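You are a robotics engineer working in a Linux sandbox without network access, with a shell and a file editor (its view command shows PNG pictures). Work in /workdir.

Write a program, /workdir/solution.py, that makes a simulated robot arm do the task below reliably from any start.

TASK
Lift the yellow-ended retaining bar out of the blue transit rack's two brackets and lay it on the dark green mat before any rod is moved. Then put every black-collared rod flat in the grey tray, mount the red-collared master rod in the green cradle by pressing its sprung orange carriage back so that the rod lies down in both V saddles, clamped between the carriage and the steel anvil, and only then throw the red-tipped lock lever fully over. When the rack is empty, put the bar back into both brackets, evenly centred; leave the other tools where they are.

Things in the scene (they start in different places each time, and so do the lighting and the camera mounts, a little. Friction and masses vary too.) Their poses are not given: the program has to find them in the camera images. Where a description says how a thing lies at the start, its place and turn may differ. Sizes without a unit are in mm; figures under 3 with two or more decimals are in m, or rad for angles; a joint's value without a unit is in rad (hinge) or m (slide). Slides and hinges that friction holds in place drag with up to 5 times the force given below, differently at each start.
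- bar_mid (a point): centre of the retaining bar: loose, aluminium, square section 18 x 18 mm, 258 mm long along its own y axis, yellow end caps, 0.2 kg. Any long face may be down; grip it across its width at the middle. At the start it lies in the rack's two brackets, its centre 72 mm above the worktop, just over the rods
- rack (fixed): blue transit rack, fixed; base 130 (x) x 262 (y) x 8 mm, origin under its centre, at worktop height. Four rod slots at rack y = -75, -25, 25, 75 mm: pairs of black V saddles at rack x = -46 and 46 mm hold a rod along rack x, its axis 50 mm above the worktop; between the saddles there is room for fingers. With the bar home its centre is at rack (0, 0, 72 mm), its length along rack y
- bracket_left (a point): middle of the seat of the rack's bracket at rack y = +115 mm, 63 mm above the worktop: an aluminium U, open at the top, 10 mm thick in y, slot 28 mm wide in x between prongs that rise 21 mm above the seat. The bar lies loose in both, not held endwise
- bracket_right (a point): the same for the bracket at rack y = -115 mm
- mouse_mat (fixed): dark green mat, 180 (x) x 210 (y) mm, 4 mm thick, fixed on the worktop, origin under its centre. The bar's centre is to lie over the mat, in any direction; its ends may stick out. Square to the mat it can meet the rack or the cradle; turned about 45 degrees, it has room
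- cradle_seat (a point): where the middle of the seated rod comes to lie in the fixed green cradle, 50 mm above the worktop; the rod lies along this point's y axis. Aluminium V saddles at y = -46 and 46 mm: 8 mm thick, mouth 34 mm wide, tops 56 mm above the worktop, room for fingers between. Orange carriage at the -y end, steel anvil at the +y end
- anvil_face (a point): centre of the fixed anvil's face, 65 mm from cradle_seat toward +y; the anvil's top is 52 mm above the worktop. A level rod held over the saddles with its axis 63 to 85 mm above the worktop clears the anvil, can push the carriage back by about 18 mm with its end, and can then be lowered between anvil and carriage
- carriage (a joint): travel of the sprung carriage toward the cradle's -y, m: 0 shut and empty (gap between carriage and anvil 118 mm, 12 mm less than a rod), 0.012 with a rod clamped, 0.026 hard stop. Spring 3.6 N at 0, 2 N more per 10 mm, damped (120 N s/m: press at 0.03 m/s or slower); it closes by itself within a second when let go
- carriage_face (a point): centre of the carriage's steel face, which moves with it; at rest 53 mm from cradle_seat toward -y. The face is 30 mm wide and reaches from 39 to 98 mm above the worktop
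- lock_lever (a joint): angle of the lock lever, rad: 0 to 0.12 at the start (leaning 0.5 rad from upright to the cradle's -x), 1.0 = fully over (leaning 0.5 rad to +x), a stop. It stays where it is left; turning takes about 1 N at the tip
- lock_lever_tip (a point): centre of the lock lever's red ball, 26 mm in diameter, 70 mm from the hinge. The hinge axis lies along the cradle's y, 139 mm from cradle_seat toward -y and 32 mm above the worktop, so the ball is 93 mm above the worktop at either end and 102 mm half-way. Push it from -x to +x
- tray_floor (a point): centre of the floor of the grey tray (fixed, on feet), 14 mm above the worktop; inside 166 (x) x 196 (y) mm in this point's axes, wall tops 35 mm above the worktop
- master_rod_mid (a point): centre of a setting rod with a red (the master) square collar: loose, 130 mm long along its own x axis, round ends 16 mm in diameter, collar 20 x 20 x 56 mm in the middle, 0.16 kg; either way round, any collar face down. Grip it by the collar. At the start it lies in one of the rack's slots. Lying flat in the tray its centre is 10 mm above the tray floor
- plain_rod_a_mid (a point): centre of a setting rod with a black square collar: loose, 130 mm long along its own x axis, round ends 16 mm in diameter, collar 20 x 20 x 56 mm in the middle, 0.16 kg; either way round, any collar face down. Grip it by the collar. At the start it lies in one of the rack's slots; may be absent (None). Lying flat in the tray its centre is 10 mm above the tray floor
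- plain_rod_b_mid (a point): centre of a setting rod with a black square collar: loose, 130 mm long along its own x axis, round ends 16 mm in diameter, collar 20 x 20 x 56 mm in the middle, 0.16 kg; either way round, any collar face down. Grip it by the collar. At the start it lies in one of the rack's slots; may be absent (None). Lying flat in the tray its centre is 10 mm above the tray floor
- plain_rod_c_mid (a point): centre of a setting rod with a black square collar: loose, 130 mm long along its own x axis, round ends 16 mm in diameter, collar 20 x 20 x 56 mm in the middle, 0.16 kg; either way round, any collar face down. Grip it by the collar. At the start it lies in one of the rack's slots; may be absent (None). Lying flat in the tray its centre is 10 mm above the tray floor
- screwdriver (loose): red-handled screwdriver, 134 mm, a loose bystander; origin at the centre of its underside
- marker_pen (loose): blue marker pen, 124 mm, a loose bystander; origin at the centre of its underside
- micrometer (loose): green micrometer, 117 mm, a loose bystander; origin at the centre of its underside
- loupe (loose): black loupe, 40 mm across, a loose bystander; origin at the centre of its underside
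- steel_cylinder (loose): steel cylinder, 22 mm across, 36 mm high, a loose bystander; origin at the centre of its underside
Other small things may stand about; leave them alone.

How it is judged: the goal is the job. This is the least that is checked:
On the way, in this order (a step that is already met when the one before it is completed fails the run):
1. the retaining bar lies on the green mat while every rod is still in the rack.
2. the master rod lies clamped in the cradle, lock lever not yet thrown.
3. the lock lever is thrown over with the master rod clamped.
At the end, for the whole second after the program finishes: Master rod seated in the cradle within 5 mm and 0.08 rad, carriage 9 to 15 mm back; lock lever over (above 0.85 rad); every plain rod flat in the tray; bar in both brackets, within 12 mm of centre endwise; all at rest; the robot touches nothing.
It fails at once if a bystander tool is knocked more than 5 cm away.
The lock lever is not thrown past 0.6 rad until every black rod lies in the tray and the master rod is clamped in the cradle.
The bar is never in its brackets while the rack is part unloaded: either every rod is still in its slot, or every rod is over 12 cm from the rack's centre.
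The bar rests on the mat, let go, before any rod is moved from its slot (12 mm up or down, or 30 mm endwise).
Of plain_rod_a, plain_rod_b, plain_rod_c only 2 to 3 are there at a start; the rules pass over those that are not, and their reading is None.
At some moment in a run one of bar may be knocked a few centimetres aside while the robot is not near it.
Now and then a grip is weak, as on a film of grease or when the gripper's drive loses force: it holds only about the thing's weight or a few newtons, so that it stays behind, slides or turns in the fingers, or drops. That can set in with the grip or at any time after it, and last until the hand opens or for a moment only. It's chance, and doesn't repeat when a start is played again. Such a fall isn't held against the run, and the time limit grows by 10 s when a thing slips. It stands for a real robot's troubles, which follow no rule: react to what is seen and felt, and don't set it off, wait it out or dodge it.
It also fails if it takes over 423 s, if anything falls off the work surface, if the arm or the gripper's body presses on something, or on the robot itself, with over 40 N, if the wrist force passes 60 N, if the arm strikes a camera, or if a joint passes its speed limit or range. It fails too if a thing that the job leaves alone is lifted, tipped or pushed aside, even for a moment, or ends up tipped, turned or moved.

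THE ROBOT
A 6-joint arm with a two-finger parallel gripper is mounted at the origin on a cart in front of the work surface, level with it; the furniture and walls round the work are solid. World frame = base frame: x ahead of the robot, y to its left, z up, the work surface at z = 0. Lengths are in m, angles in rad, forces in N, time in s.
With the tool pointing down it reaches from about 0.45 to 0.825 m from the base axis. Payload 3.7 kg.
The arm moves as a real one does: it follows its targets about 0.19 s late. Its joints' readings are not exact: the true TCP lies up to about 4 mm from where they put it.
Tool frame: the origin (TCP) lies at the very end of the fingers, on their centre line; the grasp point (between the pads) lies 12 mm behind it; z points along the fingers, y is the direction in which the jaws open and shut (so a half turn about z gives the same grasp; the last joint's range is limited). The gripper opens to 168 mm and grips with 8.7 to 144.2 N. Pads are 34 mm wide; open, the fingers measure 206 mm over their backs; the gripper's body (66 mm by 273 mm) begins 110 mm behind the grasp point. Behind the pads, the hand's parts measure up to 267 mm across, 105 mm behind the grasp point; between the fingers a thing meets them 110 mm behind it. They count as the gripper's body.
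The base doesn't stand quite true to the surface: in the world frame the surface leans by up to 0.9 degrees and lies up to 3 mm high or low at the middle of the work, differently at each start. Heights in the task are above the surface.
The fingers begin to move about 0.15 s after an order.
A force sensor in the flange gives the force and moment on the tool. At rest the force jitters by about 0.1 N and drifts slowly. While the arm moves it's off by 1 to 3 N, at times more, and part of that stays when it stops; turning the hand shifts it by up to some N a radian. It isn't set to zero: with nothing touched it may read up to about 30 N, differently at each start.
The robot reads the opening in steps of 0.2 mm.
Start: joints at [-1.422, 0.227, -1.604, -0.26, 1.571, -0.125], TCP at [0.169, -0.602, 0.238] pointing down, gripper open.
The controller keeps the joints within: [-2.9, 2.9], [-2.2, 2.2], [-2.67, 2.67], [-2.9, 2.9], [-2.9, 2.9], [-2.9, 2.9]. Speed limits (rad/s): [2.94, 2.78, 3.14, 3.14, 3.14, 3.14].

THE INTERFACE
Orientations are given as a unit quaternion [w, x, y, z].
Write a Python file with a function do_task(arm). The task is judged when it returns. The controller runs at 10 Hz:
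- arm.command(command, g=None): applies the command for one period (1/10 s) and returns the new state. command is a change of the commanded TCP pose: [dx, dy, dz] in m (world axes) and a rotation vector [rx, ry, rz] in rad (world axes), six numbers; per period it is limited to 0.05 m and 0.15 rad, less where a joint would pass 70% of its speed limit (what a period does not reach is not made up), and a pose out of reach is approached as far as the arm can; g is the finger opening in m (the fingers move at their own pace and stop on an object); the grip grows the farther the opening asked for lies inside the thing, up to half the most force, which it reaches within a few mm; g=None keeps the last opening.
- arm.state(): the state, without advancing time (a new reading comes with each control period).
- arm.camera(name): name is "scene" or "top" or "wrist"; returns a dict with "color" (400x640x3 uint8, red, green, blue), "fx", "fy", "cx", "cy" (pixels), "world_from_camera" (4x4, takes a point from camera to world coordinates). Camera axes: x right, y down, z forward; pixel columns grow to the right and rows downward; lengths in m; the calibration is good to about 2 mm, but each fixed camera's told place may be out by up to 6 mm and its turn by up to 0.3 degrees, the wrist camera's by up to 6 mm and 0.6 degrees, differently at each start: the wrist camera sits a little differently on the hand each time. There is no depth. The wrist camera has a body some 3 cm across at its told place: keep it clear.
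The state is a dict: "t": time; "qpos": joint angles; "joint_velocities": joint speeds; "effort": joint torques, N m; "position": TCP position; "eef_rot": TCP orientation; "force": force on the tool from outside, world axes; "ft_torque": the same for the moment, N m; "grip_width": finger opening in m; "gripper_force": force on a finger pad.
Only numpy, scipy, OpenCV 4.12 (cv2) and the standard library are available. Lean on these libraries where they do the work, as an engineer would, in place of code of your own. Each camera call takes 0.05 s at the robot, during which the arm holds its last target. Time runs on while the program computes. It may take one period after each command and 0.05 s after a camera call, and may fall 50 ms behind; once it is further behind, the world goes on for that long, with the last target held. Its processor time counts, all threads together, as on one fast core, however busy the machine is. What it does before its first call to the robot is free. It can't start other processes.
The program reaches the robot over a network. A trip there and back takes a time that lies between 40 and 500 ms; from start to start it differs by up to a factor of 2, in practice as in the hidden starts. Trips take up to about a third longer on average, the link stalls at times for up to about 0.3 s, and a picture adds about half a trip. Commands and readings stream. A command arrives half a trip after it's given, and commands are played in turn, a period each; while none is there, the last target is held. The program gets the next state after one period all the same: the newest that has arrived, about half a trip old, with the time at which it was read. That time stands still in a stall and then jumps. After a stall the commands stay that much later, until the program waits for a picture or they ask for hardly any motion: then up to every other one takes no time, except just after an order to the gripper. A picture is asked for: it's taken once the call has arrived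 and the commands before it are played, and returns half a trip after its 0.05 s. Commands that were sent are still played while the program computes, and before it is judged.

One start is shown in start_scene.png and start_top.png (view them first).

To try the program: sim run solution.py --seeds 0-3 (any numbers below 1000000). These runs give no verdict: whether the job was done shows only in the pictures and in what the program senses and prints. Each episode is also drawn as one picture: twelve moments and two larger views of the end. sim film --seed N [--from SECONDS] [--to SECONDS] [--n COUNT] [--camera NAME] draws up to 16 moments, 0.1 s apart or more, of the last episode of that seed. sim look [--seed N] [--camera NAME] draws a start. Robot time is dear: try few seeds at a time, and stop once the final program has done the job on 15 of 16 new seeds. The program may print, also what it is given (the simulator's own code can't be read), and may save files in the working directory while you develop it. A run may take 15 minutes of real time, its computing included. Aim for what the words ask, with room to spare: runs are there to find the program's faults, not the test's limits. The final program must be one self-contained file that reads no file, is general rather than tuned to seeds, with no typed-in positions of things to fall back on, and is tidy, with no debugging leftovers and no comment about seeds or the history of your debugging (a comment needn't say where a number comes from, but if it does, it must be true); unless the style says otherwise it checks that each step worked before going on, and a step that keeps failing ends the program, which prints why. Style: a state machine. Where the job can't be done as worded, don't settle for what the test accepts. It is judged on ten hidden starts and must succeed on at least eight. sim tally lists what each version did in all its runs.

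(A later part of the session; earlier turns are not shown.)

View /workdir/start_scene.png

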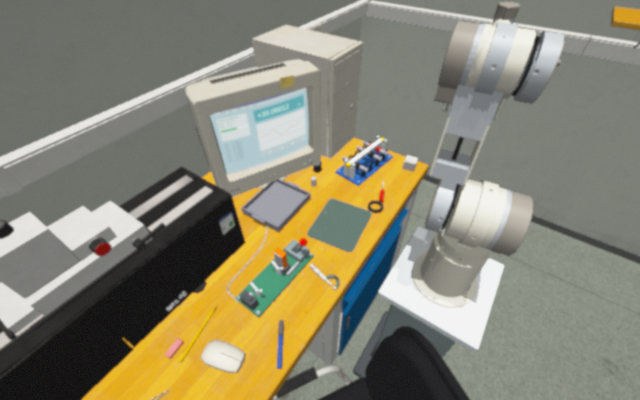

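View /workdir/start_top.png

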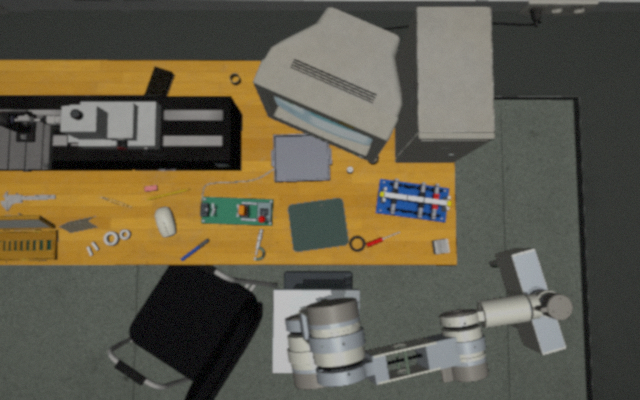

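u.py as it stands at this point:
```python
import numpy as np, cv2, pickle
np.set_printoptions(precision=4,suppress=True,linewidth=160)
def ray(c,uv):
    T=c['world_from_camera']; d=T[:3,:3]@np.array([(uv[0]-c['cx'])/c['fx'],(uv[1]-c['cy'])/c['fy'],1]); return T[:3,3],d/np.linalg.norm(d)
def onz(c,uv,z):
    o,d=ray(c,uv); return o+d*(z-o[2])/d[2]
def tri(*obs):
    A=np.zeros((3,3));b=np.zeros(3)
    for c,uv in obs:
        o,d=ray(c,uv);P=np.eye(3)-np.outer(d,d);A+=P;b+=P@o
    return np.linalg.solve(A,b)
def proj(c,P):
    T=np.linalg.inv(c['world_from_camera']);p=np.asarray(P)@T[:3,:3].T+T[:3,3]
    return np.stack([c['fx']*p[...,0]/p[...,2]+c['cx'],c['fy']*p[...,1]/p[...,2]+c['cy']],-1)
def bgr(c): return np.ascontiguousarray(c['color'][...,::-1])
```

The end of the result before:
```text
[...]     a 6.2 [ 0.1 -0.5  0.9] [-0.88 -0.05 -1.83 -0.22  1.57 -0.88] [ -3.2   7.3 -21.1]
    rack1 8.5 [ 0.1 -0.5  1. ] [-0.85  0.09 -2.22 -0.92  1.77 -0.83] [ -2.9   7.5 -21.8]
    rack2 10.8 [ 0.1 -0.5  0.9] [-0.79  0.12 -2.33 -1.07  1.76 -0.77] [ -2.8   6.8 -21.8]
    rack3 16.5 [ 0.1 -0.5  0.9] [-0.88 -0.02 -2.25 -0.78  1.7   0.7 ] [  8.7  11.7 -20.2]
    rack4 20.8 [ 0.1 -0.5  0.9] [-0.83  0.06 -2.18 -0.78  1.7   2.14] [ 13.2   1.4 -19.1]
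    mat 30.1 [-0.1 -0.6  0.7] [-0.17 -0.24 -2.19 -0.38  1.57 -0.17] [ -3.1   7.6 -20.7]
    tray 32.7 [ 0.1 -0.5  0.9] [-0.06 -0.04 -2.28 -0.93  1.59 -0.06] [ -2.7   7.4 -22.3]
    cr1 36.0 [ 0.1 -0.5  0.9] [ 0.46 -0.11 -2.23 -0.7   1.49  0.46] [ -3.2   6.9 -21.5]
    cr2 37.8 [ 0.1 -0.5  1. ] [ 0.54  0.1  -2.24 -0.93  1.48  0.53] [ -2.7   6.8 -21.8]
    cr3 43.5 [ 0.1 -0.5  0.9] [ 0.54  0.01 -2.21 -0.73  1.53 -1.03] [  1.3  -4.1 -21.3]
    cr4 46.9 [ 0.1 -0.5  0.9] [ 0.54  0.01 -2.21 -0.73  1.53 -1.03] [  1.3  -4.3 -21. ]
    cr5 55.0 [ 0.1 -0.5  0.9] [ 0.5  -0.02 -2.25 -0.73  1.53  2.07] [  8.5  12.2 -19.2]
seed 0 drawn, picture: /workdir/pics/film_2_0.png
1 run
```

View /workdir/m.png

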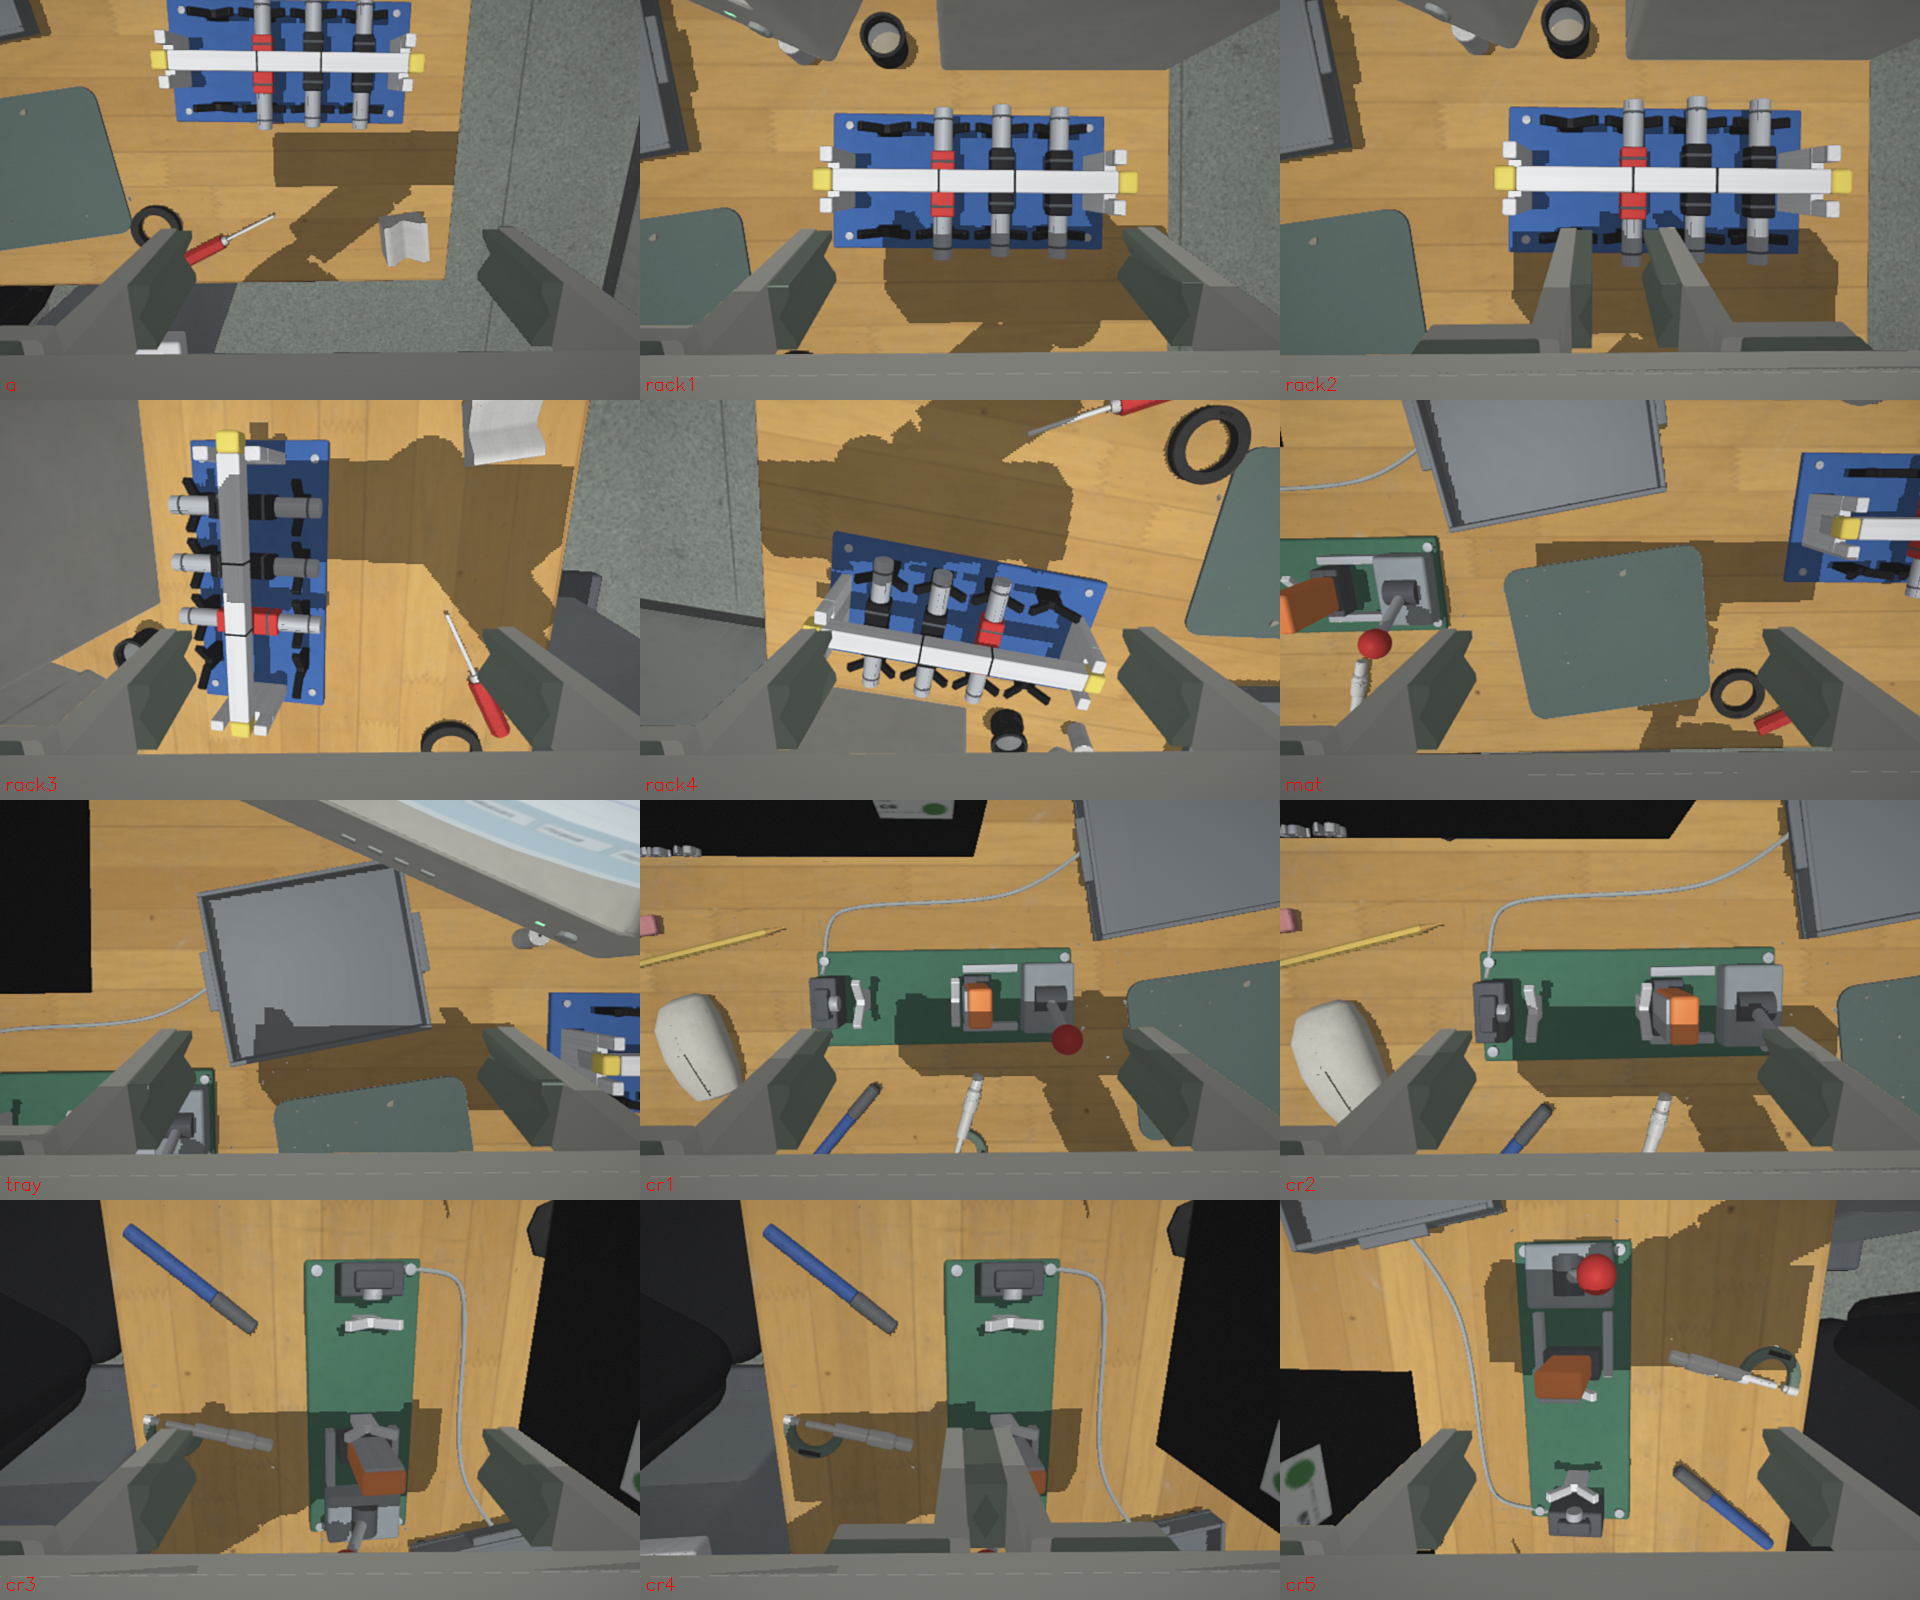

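```bash
cd /workdir; python3 -c "
from u import *
P,L=pickle.load(open('d/p1.pkl','rb'))
D={(p['name'],p['cam']):p for p in P}
def z(k,x,y,w=320,h=200,f=3): return cv2.resize(bgr(D[k])[y:y+h,x:x+w],None,fx=f,fy=f,interpolation=cv2.INTER_CUBIC)
w='wrist'
a=[z(('rack2',w),200,150),z(('cr4',w),170,190),z(('cr2',w),185,110),z(('cr3',w),200,40),z(('rack2','scene'),250,40),z(('cr4','scene'),170,130),z(('rack3','scene'),250,40),z(('tray','scene'),190,70)]
cv2.imwrite('m.png',np.vstack([np.hstack(a[k:k+2]) for k in (0,2,4,6)]))
from scipy.spatial.transform import Rotation as R
from scipy.optimize import least_squares
for p in P:
  if p['cam']=='wrist':
    s=p['state'];T=np.eye(4);T[:3,:3]=R.from_quat(s['eef_rot'],scalar_first=True).as_matrix();T[:3,3]=s['position'];X=np.linalg.inv(T)@p['world_from_camera'];print(p['name'],X[:3,3],R.from_matrix(X[:3,:3]).as_rotvec(),s['grip_width'])
Q=np.array([l[0]['qpos'] for l in L]);X=np.array([l[0]['position'] for l in L]);O=R.from_quat([l[0]['eef_rot'] for l in L],scalar_first=True)
def fk(a,Q):
    q1,q2,q3,q4,q5,q6=Q.T
    h,r0,l1,l2,l3,d,l4=a
    e=lambda t:np.stack([np.sin(t),0*t,np.cos(t)],1)
    t4=q2-q3+q4
    p=np.array([r0,d,h])+l1*e(q2)+l2*e(q2-q3)+l3*e(t4)
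    B=R.from_euler('z',q1)
    return B.apply(p)+l4*O.apply([0,0,1])
r=least_squares(lambda a:(fk(a,Q)-X).ravel(),[.3,0,.4,.4,.1,.07,.3]);print(r.x,np.abs(r.fun).max())
"
```

View /workdir/m.png

```text
start [ 0.0975 -0.0103 -0.2193] [-0.226  -0.2274  1.559 ] 0.168004
a [ 0.0974 -0.0102 -0.2193] [-0.226  -0.2274  1.5592] 0.168004
rack1 [ 0.0975 -0.0102 -0.2196] [-0.2261 -0.227   1.559 ] 0.168004
rack2 [ 0.0975 -0.0101 -0.2194] [-0.226  -0.2272  1.5592] 0.03007
rack3 [ 0.0975 -0.0103 -0.2193] [-0.226  -0.2274  1.5589] 0.168004
rack4 [ 0.0975 -0.0103 -0.2193] [-0.226  -0.2274  1.559 ] 0.168004
mat [ 0.0974 -0.0097 -0.219 ] [-0.2262 -0.2279  1.5597] 0.168004
tray [ 0.0975 -0.01   -0.2197] [-0.2259 -0.2267  1.5594] 0.168004
cr1 [ 0.0976 -0.0101 -0.2193] [-0.226  -0.2274  1.5593] 0.168004
cr2 [ 0.0976 -0.0101 -0.2196] [-0.2255 -0.2273  1.5593] 0.168004
cr3 [ 0.0975 -0.0103 -0.2193] [-0.226  -0.2274  1.559 ] 0.168004
cr4 [ 0.0975 -0.0103 -0.2193] [-0.226  -0.2274  1.559 ] 0.000388
cr5 [ 0.0975 -0.0103 -0.2193] [-0.226  -0.2274  1.559 ] 0.168004
[ 0.3096 -0.      0.3346  0.3257  0.2302  0.078   0.3134] 3.3306690738754696e-16
```

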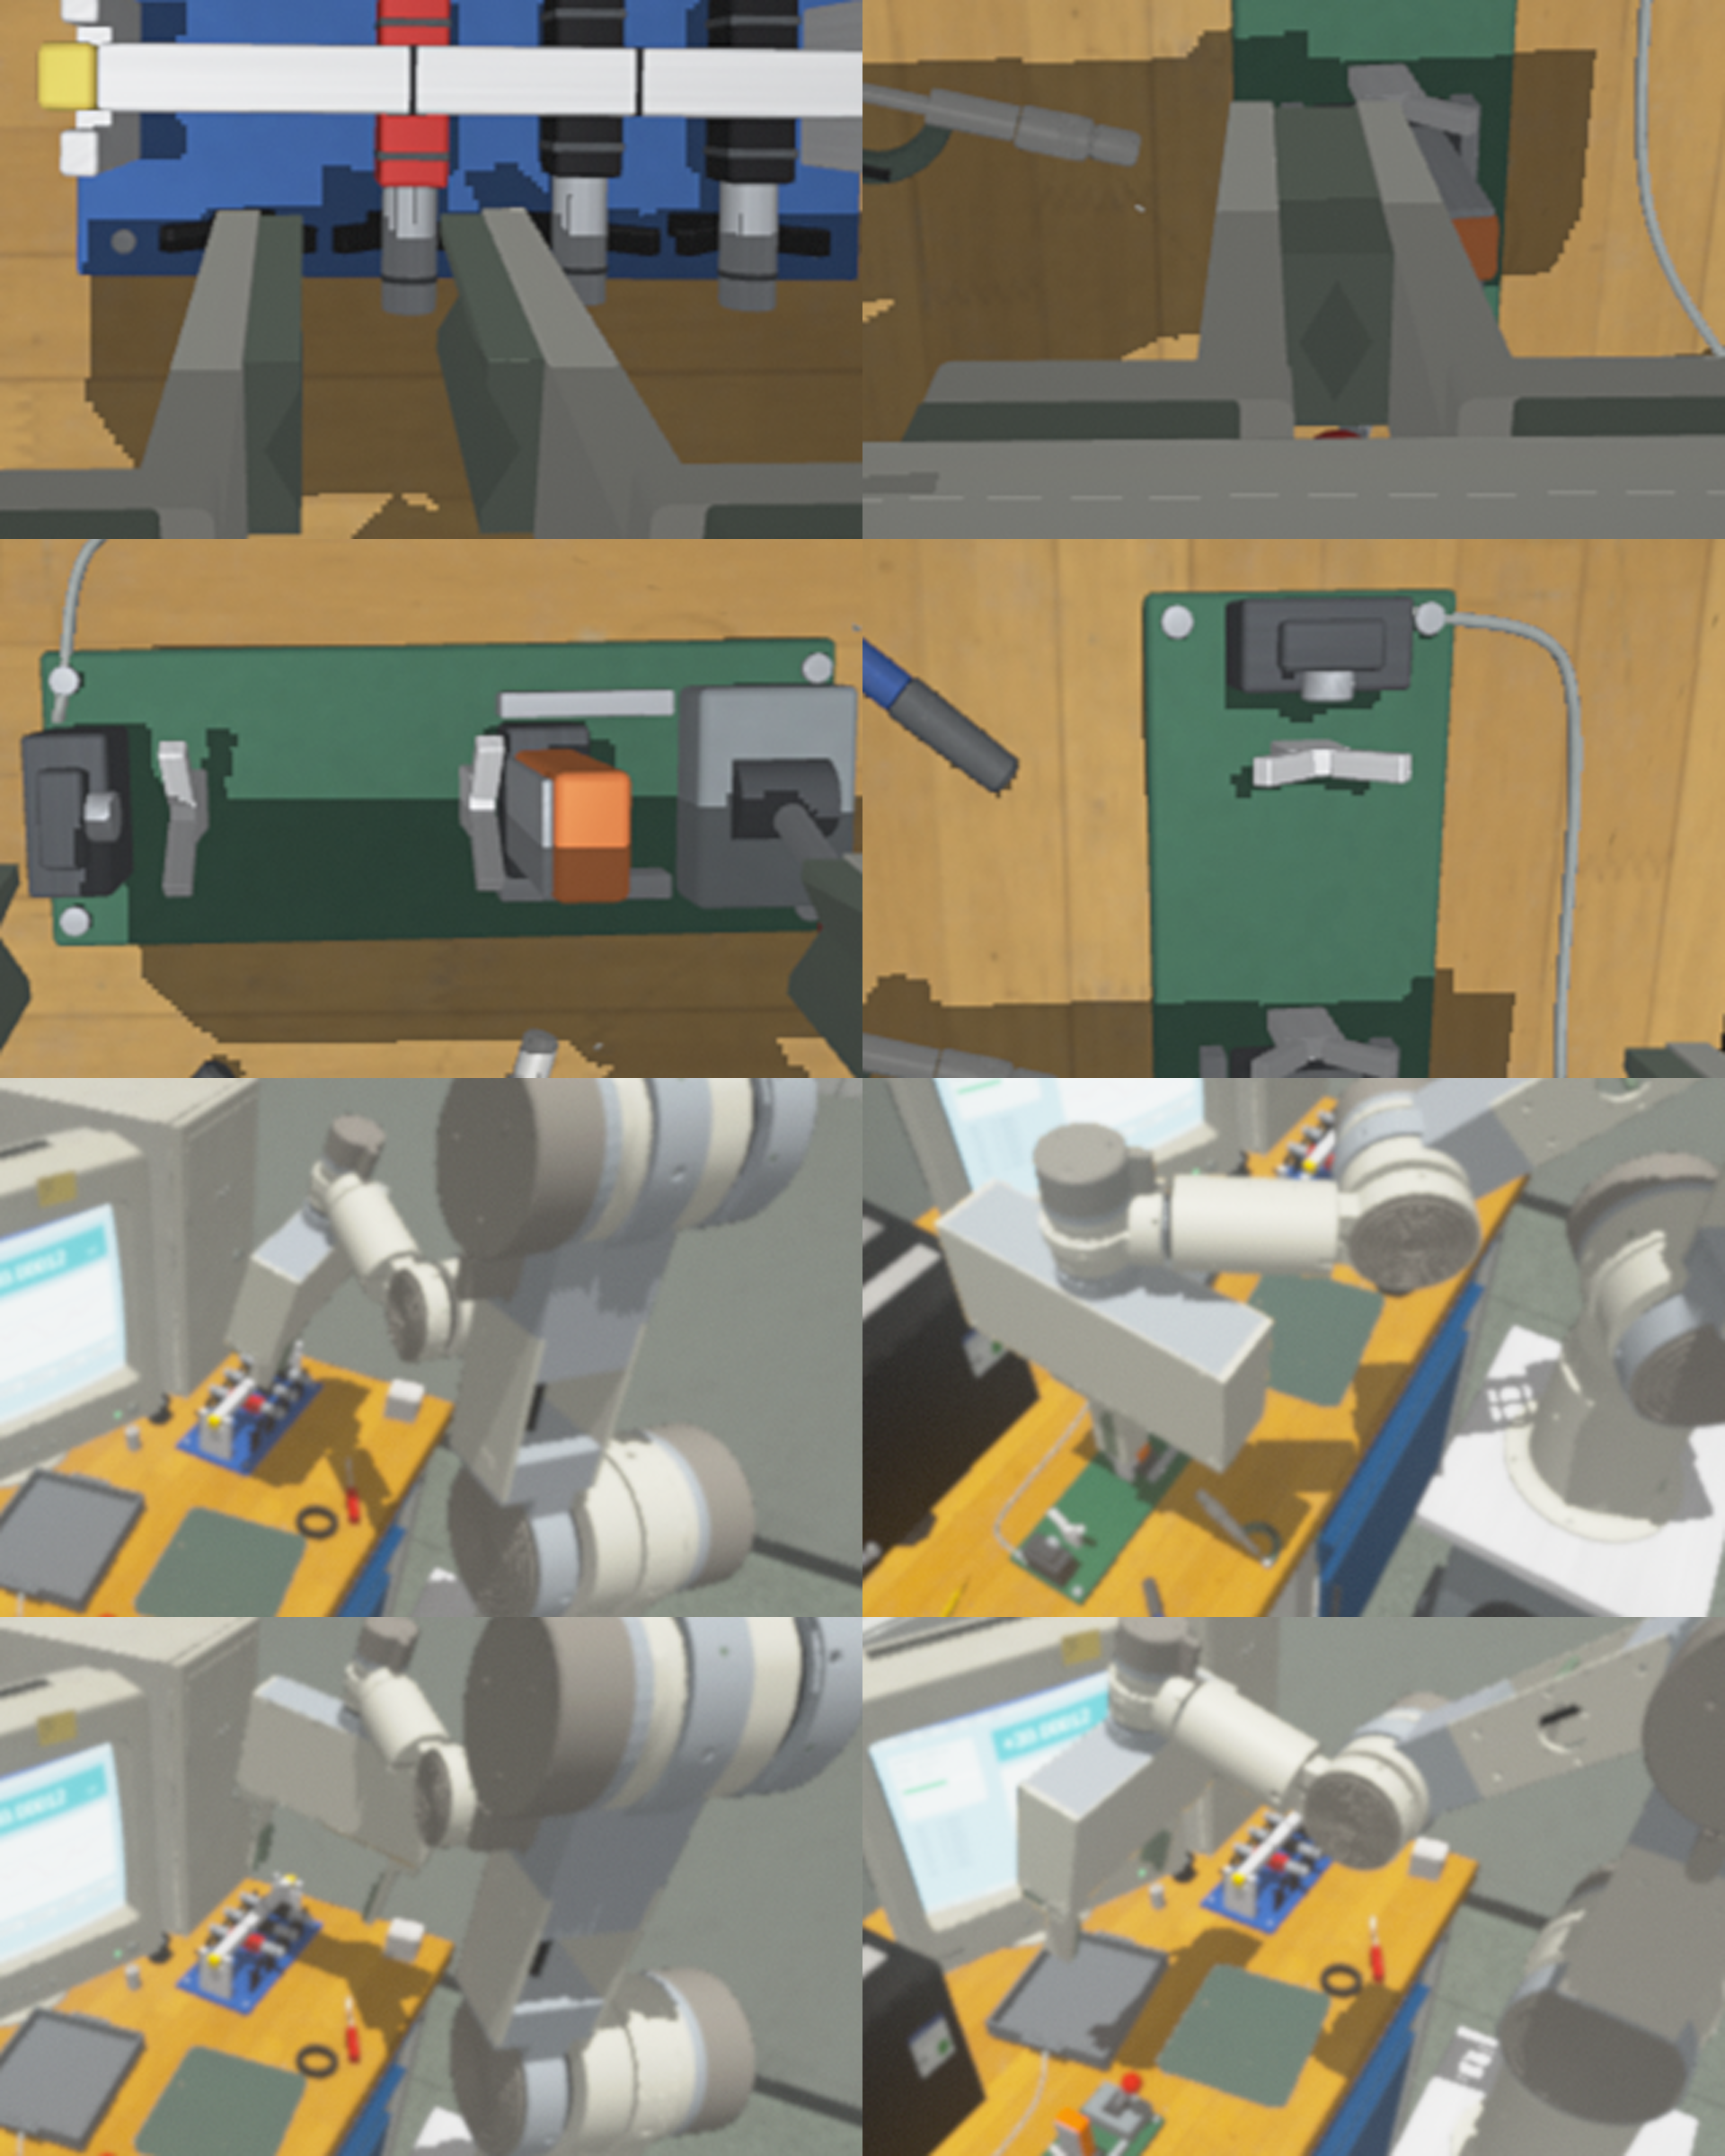

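```bash
cd /workdir; python3 -c "
from u import *
P,L=pickle.load(open('d/p1.pkl','rb'))
for i in list(range(0,75,1)):
  s,p,q=L[i];print(i,round(s['t'],2),p,np.round((s['position']-p)*1000,2),np.round(s['force'],2),np.round(s['ft_torque'],3),s['grip_width'])
print([ (round(l[0]['t'],1),l[0]['grip_width'],round(l[0]['gripper_force'],1)) for l in L if 43.5<l[0]['t']<48])
D={(p['name'],p['cam']):p for p in P}
def z(k,x,y,w=160,h=130,f=6): return cv2.resize(bgr(D[k])[y:y+h,x:x+w],None,fx=f,fy=f,interpolation=cv2.INTER_CUBIC)
w='wrist'
a=[z(('rack4',w),70,215),z(('rack1',w),460,215),z(('rack3',w),170,15),z(('mat',w),480,40)]
cv2.imwrite('m.png',np.vstack([np.hstack(a[k:k+2]) for k in (0,2)]))
"
```

View /workdir/m.png

```text
0 0.0 [ 0.1689 -0.6012  0.2376] [0. 0. 0.] [  6.59  12.14 -20.31] [ 0.416 -0.032  0.117] 0.168004
1 0.06 [ 0.1689 -0.6012  0.2376] [ 0.    0.01 -0.01] [  6.67  12.19 -20.23] [ 0.419 -0.036  0.127] 0.168004
2 0.18 [ 0.1689 -0.6012  0.2376] [ 0.    0.01 -0.01] [  6.7   12.3  -20.28] [ 0.431 -0.025  0.113] 0.168004
3 0.27 [ 0.1689 -0.6012  0.2376] [ 0.  0. -0.] [  6.55  11.96 -20.32] [ 0.421 -0.042  0.125] 0.168004
4 0.37 [ 0.1689 -0.6012  0.2376] [-0.    0.   -0.01] [  6.5   11.84 -20.5 ] [ 0.405 -0.022  0.124] 0.168004
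5 0.45 [ 0.1689 -0.6012  0.2376] [-0.    0.01 -0.01] [  6.72  12.03 -20.16] [ 0.402 -0.044  0.115] 0.168004
6 0.57 [ 0.1689 -0.6012  0.2376] [ 0.  0. -0.] [  6.5   11.75 -20.42] [ 0.419 -0.022  0.116] 0.168004
7 1.08 [ 0.1689 -0.6012  0.2376] [-0.    0.   -0.01] [  6.63  11.98 -20.35] [ 0.411 -0.027  0.114] 0.168004
8 1.6 [ 0.1689 -0.6012  0.2376] [ 0. -0. -0.] [  6.56  12.34 -20.57] [ 0.414 -0.021  0.134] 0.168004
9 2.09 [ 0.1689 -0.6012  0.2376] [-0.  0. -0.] [  6.81  11.96 -20.52] [ 0.433 -0.035  0.116] 0.168004
10 2.23 [ 0.1698 -0.6003  0.2377] [-0.86 -0.9  -0.09] [  6.65  12.33 -20.48] [ 0.412 -0.031  0.125] 0.168004
11 2.34 [ 0.1723 -0.5977  0.2379] [-3.37 -3.52 -0.33] [  6.83  12.2  -20.36] [ 0.408 -0.031  0.112] 0.168004
12 2.39 [ 0.1763 -0.5935  0.2383] [-7.39 -7.71 -0.72] [  6.89  12.11 -20.73] [ 0.412 -0.029  0.121] 0.168004
13 2.52 [ 0.1817 -0.5879  0.2388] [-12.8  -13.36  -1.25] [  6.78  12.15 -20.38] [ 0.414 -0.018  0.112] 0.168004
14 2.63 [ 0.1884 -0.5809  0.2395] [-19.   -19.82  -1.76] [  6.37  11.83 -20.46] [0.355 0.    0.109] 0.168004
15 2.72 [ 0.1962 -0.5728  0.2402] [-25.31 -26.33  -2.37] [  5.55  12.66 -21.56] [0.383 0.038 0.106] 0.168004
16 2.83 [ 0.205  -0.5635  0.2411] [-30.14 -31.63  -2.48] [  5.73  12.03 -20.62] [0.369 0.049 0.108] 0.168004
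17 2.89 [ 0.2147 -0.5534  0.242 ] [-37.12 -39.07  -2.96] [  5.55  11.48 -20.4 ] [0.378 0.025 0.107] 0.168004
18 3.02 [ 0.2252 -0.5425  0.243 ] [-39.77 -42.09  -2.96] [  5.37  11.33 -20.42] [0.39  0.04  0.116] 0.168004
19 3.1 [ 0.2363 -0.5309  0.2441] [-45.9  -48.66  -3.36] [  5.57  12.9  -20.42] [0.426 0.011 0.108] 0.168004
20 3.22 [ 0.2479 -0.5188  0.2452] [-49.77 -52.8   -3.68] [  4.27  11.51 -19.74] [0.36  0.071 0.104] 0.168004
21 3.32 [ 0.2599 -0.5063  0.2464] [-53.72 -56.7   -4.42] [  4.07  11.3  -20.56] [0.371 0.086 0.092] 0.168004
22 3.39 [ 0.2721 -0.4935  0.2476] [-58.96 -62.25  -4.9 ] [  2.88  11.97 -20.54] [0.367 0.105 0.103] 0.168004
23 3.48 [ 0.2845 -0.4806  0.2488] [-62.88 -66.6   -5.05] [  3.33  12.11 -20.85] [0.341 0.097 0.099] 0.168004
24 3.59 [ 0.2968 -0.4677  0.25  ] [-62.52 -66.77  -4.63] [  2.85  12.6  -20.93] [0.337 0.102 0.108] 0.168004
25 3.73 [ 0.3091 -0.4549  0.2512] [-59.44 -63.67  -4.23] [  1.23  11.71 -20.85] [0.316 0.117 0.095] 0.168004
26 3.77 [ 0.321  -0.4424  0.2523] [-66.48 -71.04  -4.89] [  2.04  10.92 -20.16] [0.292 0.113 0.088] 0.168004
27 3.92 [ 0.3326 -0.4303  0.2535] [-58.92 -63.2   -4.11] [  0.03  12.01 -20.92] [0.32  0.155 0.096] 0.168004
28 4.03 [ 0.3437 -0.4187  0.2545] [-56.7  -60.91  -3.86] [ -0.26  11.53 -20.19] [0.293 0.159 0.08 ] 0.168004
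29 4.09 [ 0.3542 -0.4078  0.2556] [-60.   -64.35  -4.18] [  0.18  11.41 -20.59] [0.293 0.155 0.08 ] 0.168004
30 4.23 [ 0.3639 -0.3977  0.2565] [-52.45 -56.49  -3.43] [ -0.54   9.5  -20.39] [0.212 0.152 0.06 ] 0.168004
31 4.32 [ 0.3727 -0.3885  0.2574] [-51.37 -55.34  -3.33] [ -1.35  11.07 -20.81] [0.252 0.182 0.081] 0.168004
32 4.41 [ 0.3805 -0.3803  0.2581] [-48.59 -52.42  -3.06] [ -1.88  11.22 -20.84] [0.235 0.177 0.083] 0.168004
33 4.53 [ 0.3872 -0.3734  0.2588] [-42.51 -46.02  -2.47] [ -1.29  10.35 -20.43] [0.206 0.145 0.066] 0.168004
34 4.64 [ 0.3926 -0.3677  0.2593] [-36.39 -39.5   -1.93] [ -1.57   8.81 -21.08] [0.153 0.186 0.07 ] 0.168004
35 4.71 [ 0.3966 -0.3635  0.2597] [-34.22 -37.07  -1.86] [ -2.12   8.71 -19.75] [0.182 0.153 0.046] 0.168004
36 4.83 [ 0.3991 -0.3609  0.2599] [-26.69 -28.96  -1.49] [ -2.23   8.83 -21.13] [0.168 0.142 0.068] 0.168004
37 4.92 [ 0.4  -0.36  0.26] [-20.67 -22.23  -1.37] [ -1.77   8.83 -20.33] [0.157 0.129 0.048] 0.168004
38 5.03 [ 0.4  -0.36  0.26] [-13.82 -14.4   -1.31] [ -2.81   8.22 -20.59] [0.15  0.147 0.058] 0.168004
39 5.08 [ 0.4  -0.36  0.26] [-10.59 -11.    -0.99] [ -3.05   8.39 -21.02] [0.155 0.141 0.059] 0.168004
40 5.23 [ 0.4  -0.36  0.26] [-4.2  -4.77  0.13] [ -2.48   7.76 -20.4 ] [0.133 0.136 0.055] 0.168004
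41 5.33 [ 0.4  -0.36  0.26] [-2.02 -2.56  0.47] [ -2.97   8.28 -21.84] [0.131 0.138 0.058] 0.168004
42 5.44 [ 0.4  -0.36  0.26] [-0.8  -1.32  0.67] [ -3.52   7.15 -20.17] [0.09  0.164 0.054] 0.168004
43 5.53 [ 0.4  -0.36  0.26] [-0.48 -1.02  0.75] [ -3.18   6.96 -20.97] [0.066 0.173 0.039] 0.168004
44 5.62 [ 0.4  -0.36  0.26] [-0.34 -0.88  0.81] [ -3.54   7.5  -20.71] [0.071 0.171 0.066] 0.168004
45 6.21 [ 0.4  -0.36  0.26] [ 0.06 -0.5   0.9 ] [ -3.25   7.34 -21.08] [0.077 0.188 0.053] 0.168004
46 6.32 [ 0.402  -0.3589  0.2572] [-1.89 -1.61  3.7 ] [ -3.06   7.31 -21.09] [0.079 0.191 0.046] 0.168004
47 6.42 [ 0.4073 -0.3558  0.2496] [-7.21 -4.65 11.3 ] [ -3.24   7.35 -21.22] [0.074 0.172 0.034] 0.168004
48 6.52 [ 0.4151 -0.3514  0.2384] [-15.05  -9.13  22.51] [ -3.14   7.27 -21.  ] [0.061 0.19  0.057] 0.168004
49 6.57 [ 0.4246 -0.3459  0.2248] [-24.37 -14.54  36.16] [ -3.71   7.16 -21.25] [0.089 0.219 0.054] 0.168004
50 6.72 [ 0.435 -0.34   0.21 ] [-31.36 -19.61  48.  ] [ -3.64   7.08 -19.49] [0.046 0.25  0.057] 0.168004
51 6.82 [ 0.4454 -0.3341  0.1952] [-37.06 -22.83  55.99] [ -3.51   7.01 -20.71] [0.074 0.321 0.052] 0.168004
52 6.91 [ 0.4549 -0.3286  0.1816] [-40.14 -24.96  61.26] [ -4.1    7.78 -19.56] [0.064 0.376 0.055] 0.168004
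53 6.99 [ 0.4627 -0.3242  0.1704] [-41.18 -25.74  62.99] [ -2.94   7.19 -20.67] [0.053 0.443 0.061] 0.168004
54 7.1 [ 0.468  -0.3211  0.1628] [-36.8  -23.41  56.66] [ -3.28   8.04 -20.38] [0.066 0.574 0.079] 0.168004
55 7.17 [ 0.47 -0.32  0.16] [-32.84 -20.98  50.49] [ -2.8    8.78 -20.69] [0.117 0.645 0.097] 0.168004
56 7.3 [ 0.47 -0.32  0.16] [-21.   -14.36  33.65] [ -2.85   6.7  -22.24] [0.03  0.77  0.095] 0.168004
57 7.42 [ 0.47 -0.32  0.16] [-11.36  -8.2   18.56] [ -3.23   8.22 -23.27] [0.076 0.912 0.104] 0.168004
58 7.51 [ 0.47 -0.32  0.16] [-6.73 -4.67 10.27] [ -2.76   8.82 -23.43] [0.093 0.968 0.121] 0.168004
59 7.62 [ 0.47 -0.32  0.16] [-3.09 -1.72  3.64] [ -2.33   8.07 -23.53] [0.08  1.013 0.128] 0.168004
60 7.72 [ 0.47 -0.32  0.16] [-1.28 -0.9   1.89] [ -2.31   8.14 -23.28] [0.054 1.032 0.128] 0.168004
61 7.82 [ 0.47 -0.32  0.16] [-0.21 -1.02  2.26] [ -2.44   7.85 -22.53] [0.037 1.055 0.104] 0.168004
62 7.92 [ 0.47 -0.32  0.16] [ 0.16 -1.03  2.34] [ -2.43   8.27 -22.28] [0.064 1.055 0.107] 0.168004
63 8.47 [ 0.47 -0.32  0.16] [ 0.1  -0.52  0.99] [ -2.9    7.51 -21.85] [0.056 1.067 0.125] 0.168004
64 8.54 [ 0.47   -0.3158  0.1569] [ 0.09 -4.67  4.08] [ -2.6    7.65 -21.87] [0.041 1.061 0.108] 0.168004
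65 8.68 [ 0.47   -0.3059  0.1494] [  0.08 -14.57  11.49] [ -2.87   7.57 -22.11] [0.046 1.066 0.118] 0.168004
66 8.77 [ 0.47   -0.2941  0.1406] [  0.08 -26.41  20.36] [ -2.74   7.44 -22.11] [0.039 1.066 0.119] 0.168004
67 8.87 [ 0.47   -0.2842  0.1331] [  0.21 -35.71  27.44] [ -2.97   7.02 -21.85] [-0.019  1.058  0.108] 0.168004
68 8.98 [ 0.47 -0.28  0.13] [  0.5  -35.27  27.35] [ -3.01   5.99 -20.92] [-0.089  1.021  0.085] 0.15714
69 9.07 [ 0.47 -0.28  0.13] [  0.43 -27.82  21.57] [ -2.79   6.18 -21.85] [-0.035  1.043  0.097] 0.14356
70 9.19 [ 0.47 -0.28  0.13] [  0.43 -15.86  12.48] [ -2.55   6.18 -22.36] [0.043 1.063 0.098] 0.125324
71 9.28 [ 0.47 -0.28  0.13] [ 0.3  -8.27  6.68] [ -2.62   8.58 -22.31] [0.137 1.08  0.146] 0.112326
72 9.36 [ 0.47 -0.28  0.13] [ 0.17 -3.49  3.  ] [ -1.79   9.13 -23.81] [0.133 1.045 0.143] 0.099328
73 9.45 [ 0.47 -0.28  0.13] [ 0.22 -1.59  1.67] [ -3.12   7.62 -23.13] [0.069 1.084 0.136] 0.085166
74 9.58 [ 0.47 -0.28  0.13] [ 0.23 -1.3   1.62] [ -2.83   6.92 -22.77] [0.016 1.072 0.123] 0.064214
[(43.6, 0.168004, 0.0), (43.8, 0.168004, 0.0), (43.9, 0.168004, 0.0), (43.9, 0.168004, 0.0), (44.0, 0.160632, 0.0), (44.2, 0.144724, 0.0), (44.3, 0.12804, 0.0), (44.4, 0.113684, 0.0), (44.5, 0.099328, 0.0), (44.5, 0.087688, 0.0), (44.6, 0.068094, 0.0), (44.7, 0.053932, 0.0), (44.8, 0.042098, 0.0), (45.0, 0.02134, 0.0), (45.0, 0.011058, 0.0), (45.2, 0.000582, 0.0), (45.2, 0.000388, 0.0), (45.4, 0.000388, 0.0), (45.4, 0.000388, 0.0), (45.6, 0.000388, 0.0), (45.6, 0.000388, 0.0), (45.7, 0.000388, 0.0), (46.3, 0.000388, 0.0), (46.9, 0.000388, 0.0), (47.0, 0.000388, 0.0), (47.1, 0.000388, 0.0), (47.2, 0.000388, 0.0), (47.3, 0.000388, 0.0), (47.4, 0.00291, 0.0), (47.5, 0.014938, 0.0), (47.6, 0.032786, 0.0), (47.7, 0.048306, 0.0), (47.8, 0.069064, 0.0), (47.9, 0.082062, 0.0), (48.0, 0.097582, 0.0)]
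```

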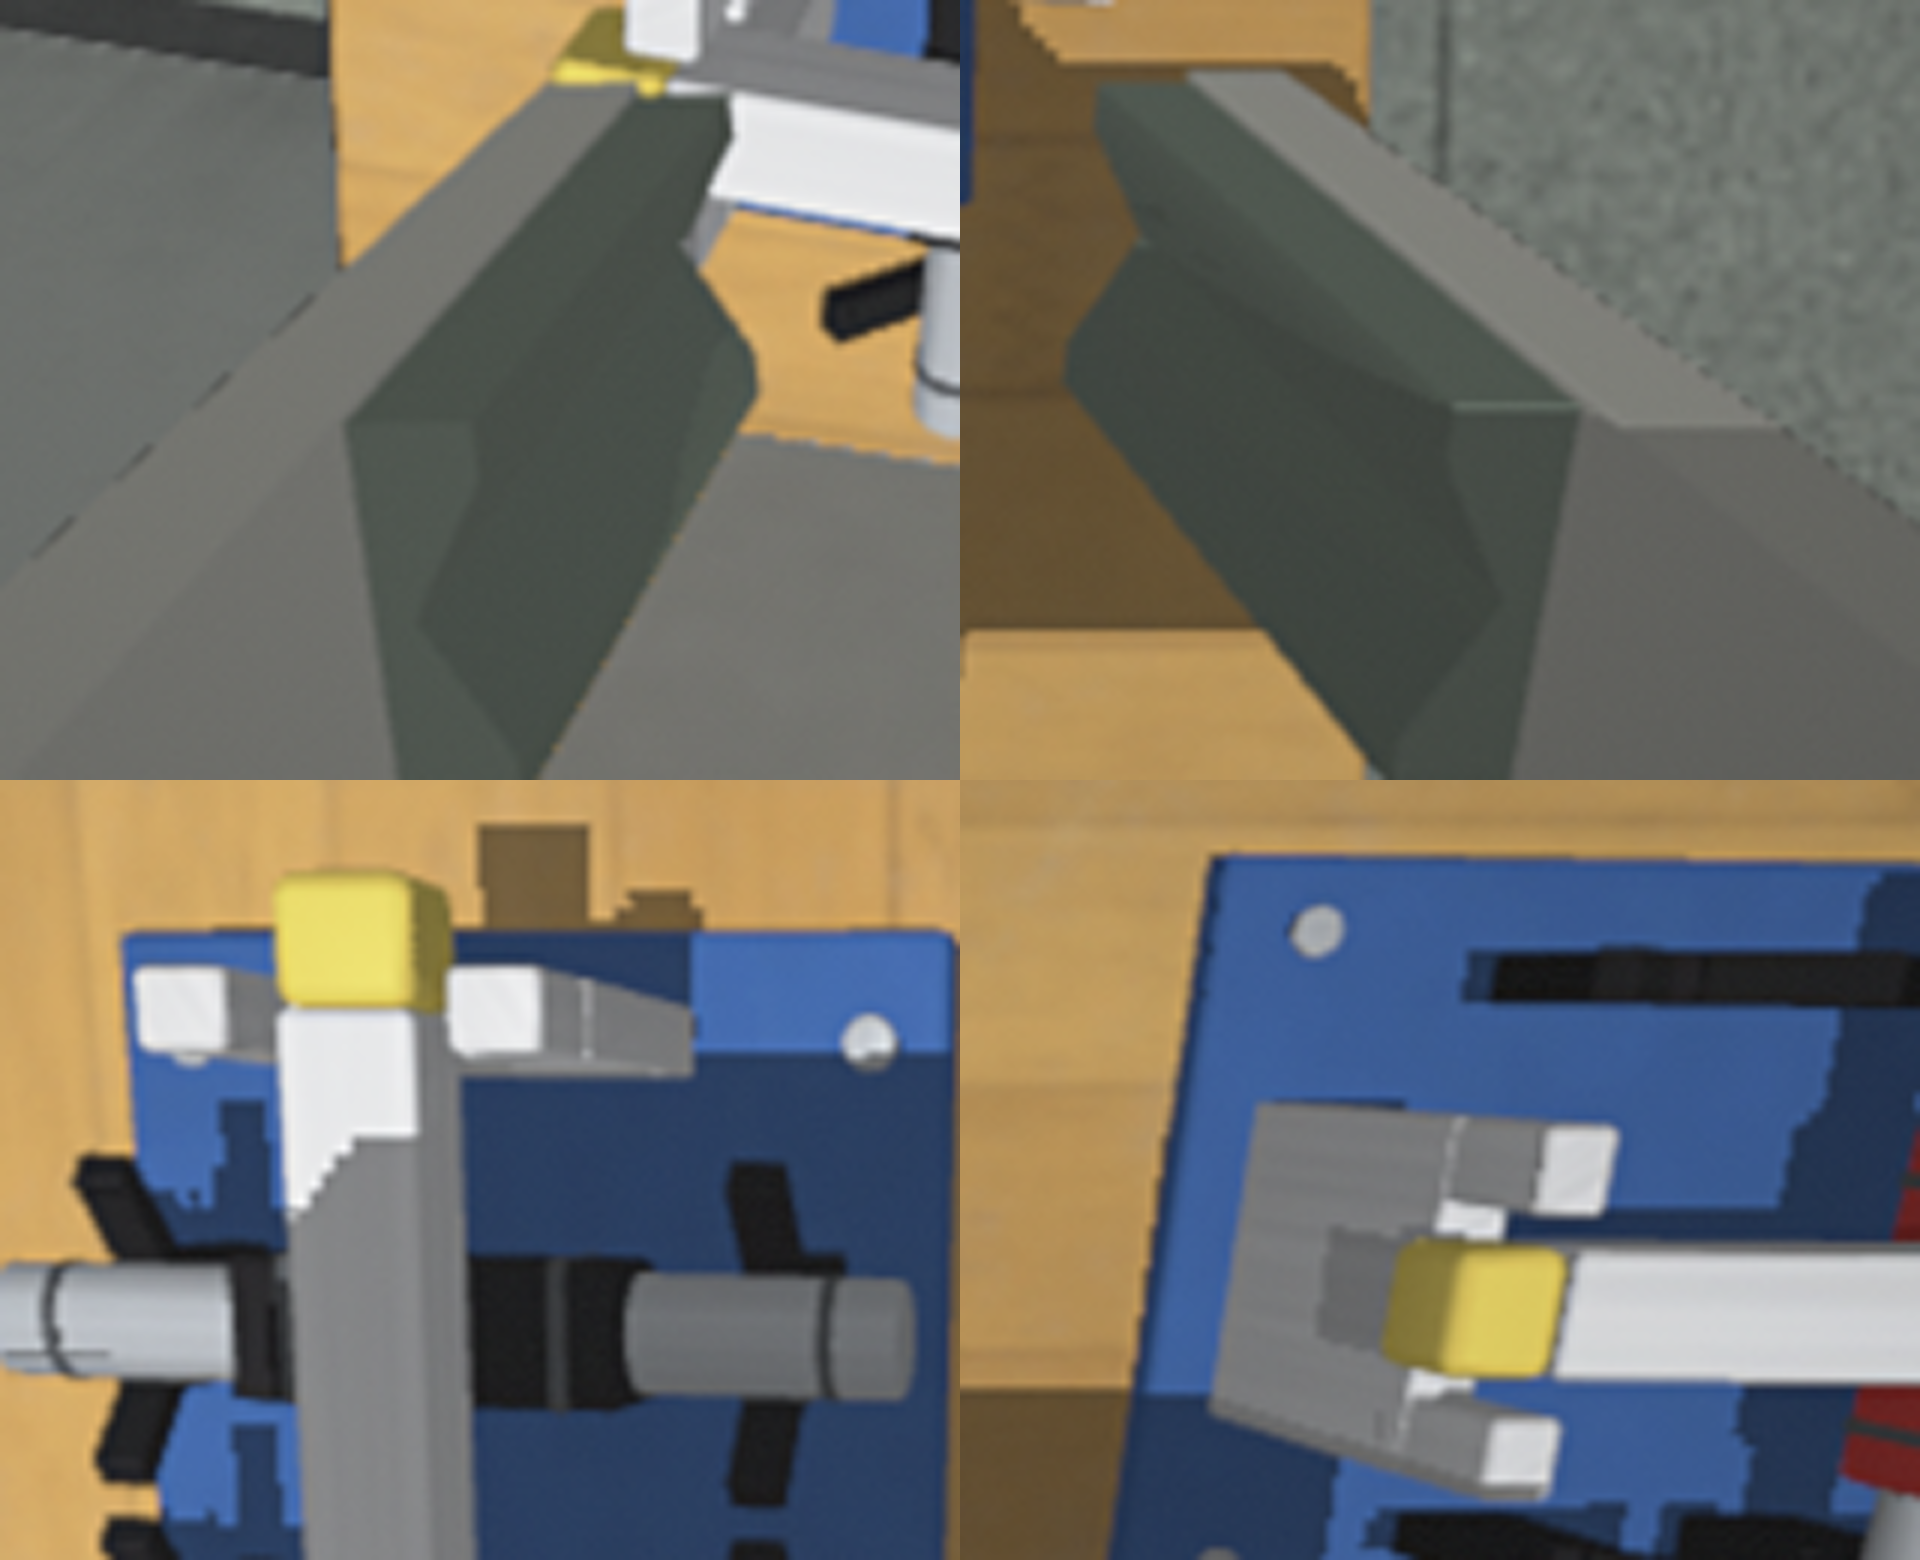

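```bash
cd /workdir; cat > ba.py <<'E'
from u import *
from scipy.spatial.transform import Rotation as R
from scipy.optimize import least_squares
from scipy.ndimage import map_coordinates
def H(r=(0,0,0),p=(0,0,0)):
    T=np.eye(4);T[:3,:3]=R.from_rotvec(r).as_matrix();T[:3,3]=p;return T
def fk(q):
    T=H((0,0,q[0]))@H(p=(0,.078,.3096))@H((0,q[1],0))@H(p=(0,0,.3346))@H((0,-q[2],0))@H(p=(0,0,.3257))@H((0,q[3],0))@H(p=(0,0,.2302))
    return T@H((0,0,np.pi/2-q[4]))@H((0,np.pi/2,0))@H(p=(0,0,.3134))@H((0,0,q[5]))
def TT(s):
    T=np.eye(4);T[:3,:3]=R.from_quat(s['eef_rot'],scalar_first=True).as_matrix();T[:3,3]=s['position'];return T
if __name__=='__main__':
    P,L=pickle.load(open('d/p1.pkl','rb'))
    for i in (0,150,200,400): print(np.linalg.inv(fk(L[i][0]['qpos']))@TT(L[i][0]), L[i][0]['qpos'])
E
python3 ba.py
```

```text
[[-1. -0. -0.  0.]
 [-0. -1.  0.  0.]
 [-0.  0.  1.  0.]
 [ 0.  0.  0.  1.]] [-1.4221  0.2272 -1.605  -0.2595  1.5708 -0.1251]
[[-0.9727 -0.0121  0.2317  0.0726]
 [-0.0121 -0.9946 -0.1032 -0.0323]
 [ 0.2317 -0.1032  0.9673 -0.0102]
 [ 0.      0.      0.      1.    ]] [-0.8386  0.0479 -2.1874 -0.7797  1.699   1.9897]
[[-0.9887  0.016   0.1488  0.0466]
 [ 0.016  -0.9774  0.211   0.0661]
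 [ 0.1488  0.211   0.9661 -0.0106]
 [ 0.      0.      0.      1.    ]] [-0.8662 -0.0293 -2.2434 -0.746   1.7014  0.6142]
[[-1.      0.0001 -0.0024 -0.0007]
 [ 0.0001 -0.9959 -0.0899 -0.0282]
 [-0.0024 -0.0899  0.9959 -0.0012]
 [ 0.      0.      0.      1.    ]] [ 0.5387 -0.0562 -2.1562 -0.6062  1.5258  0.0264]
```

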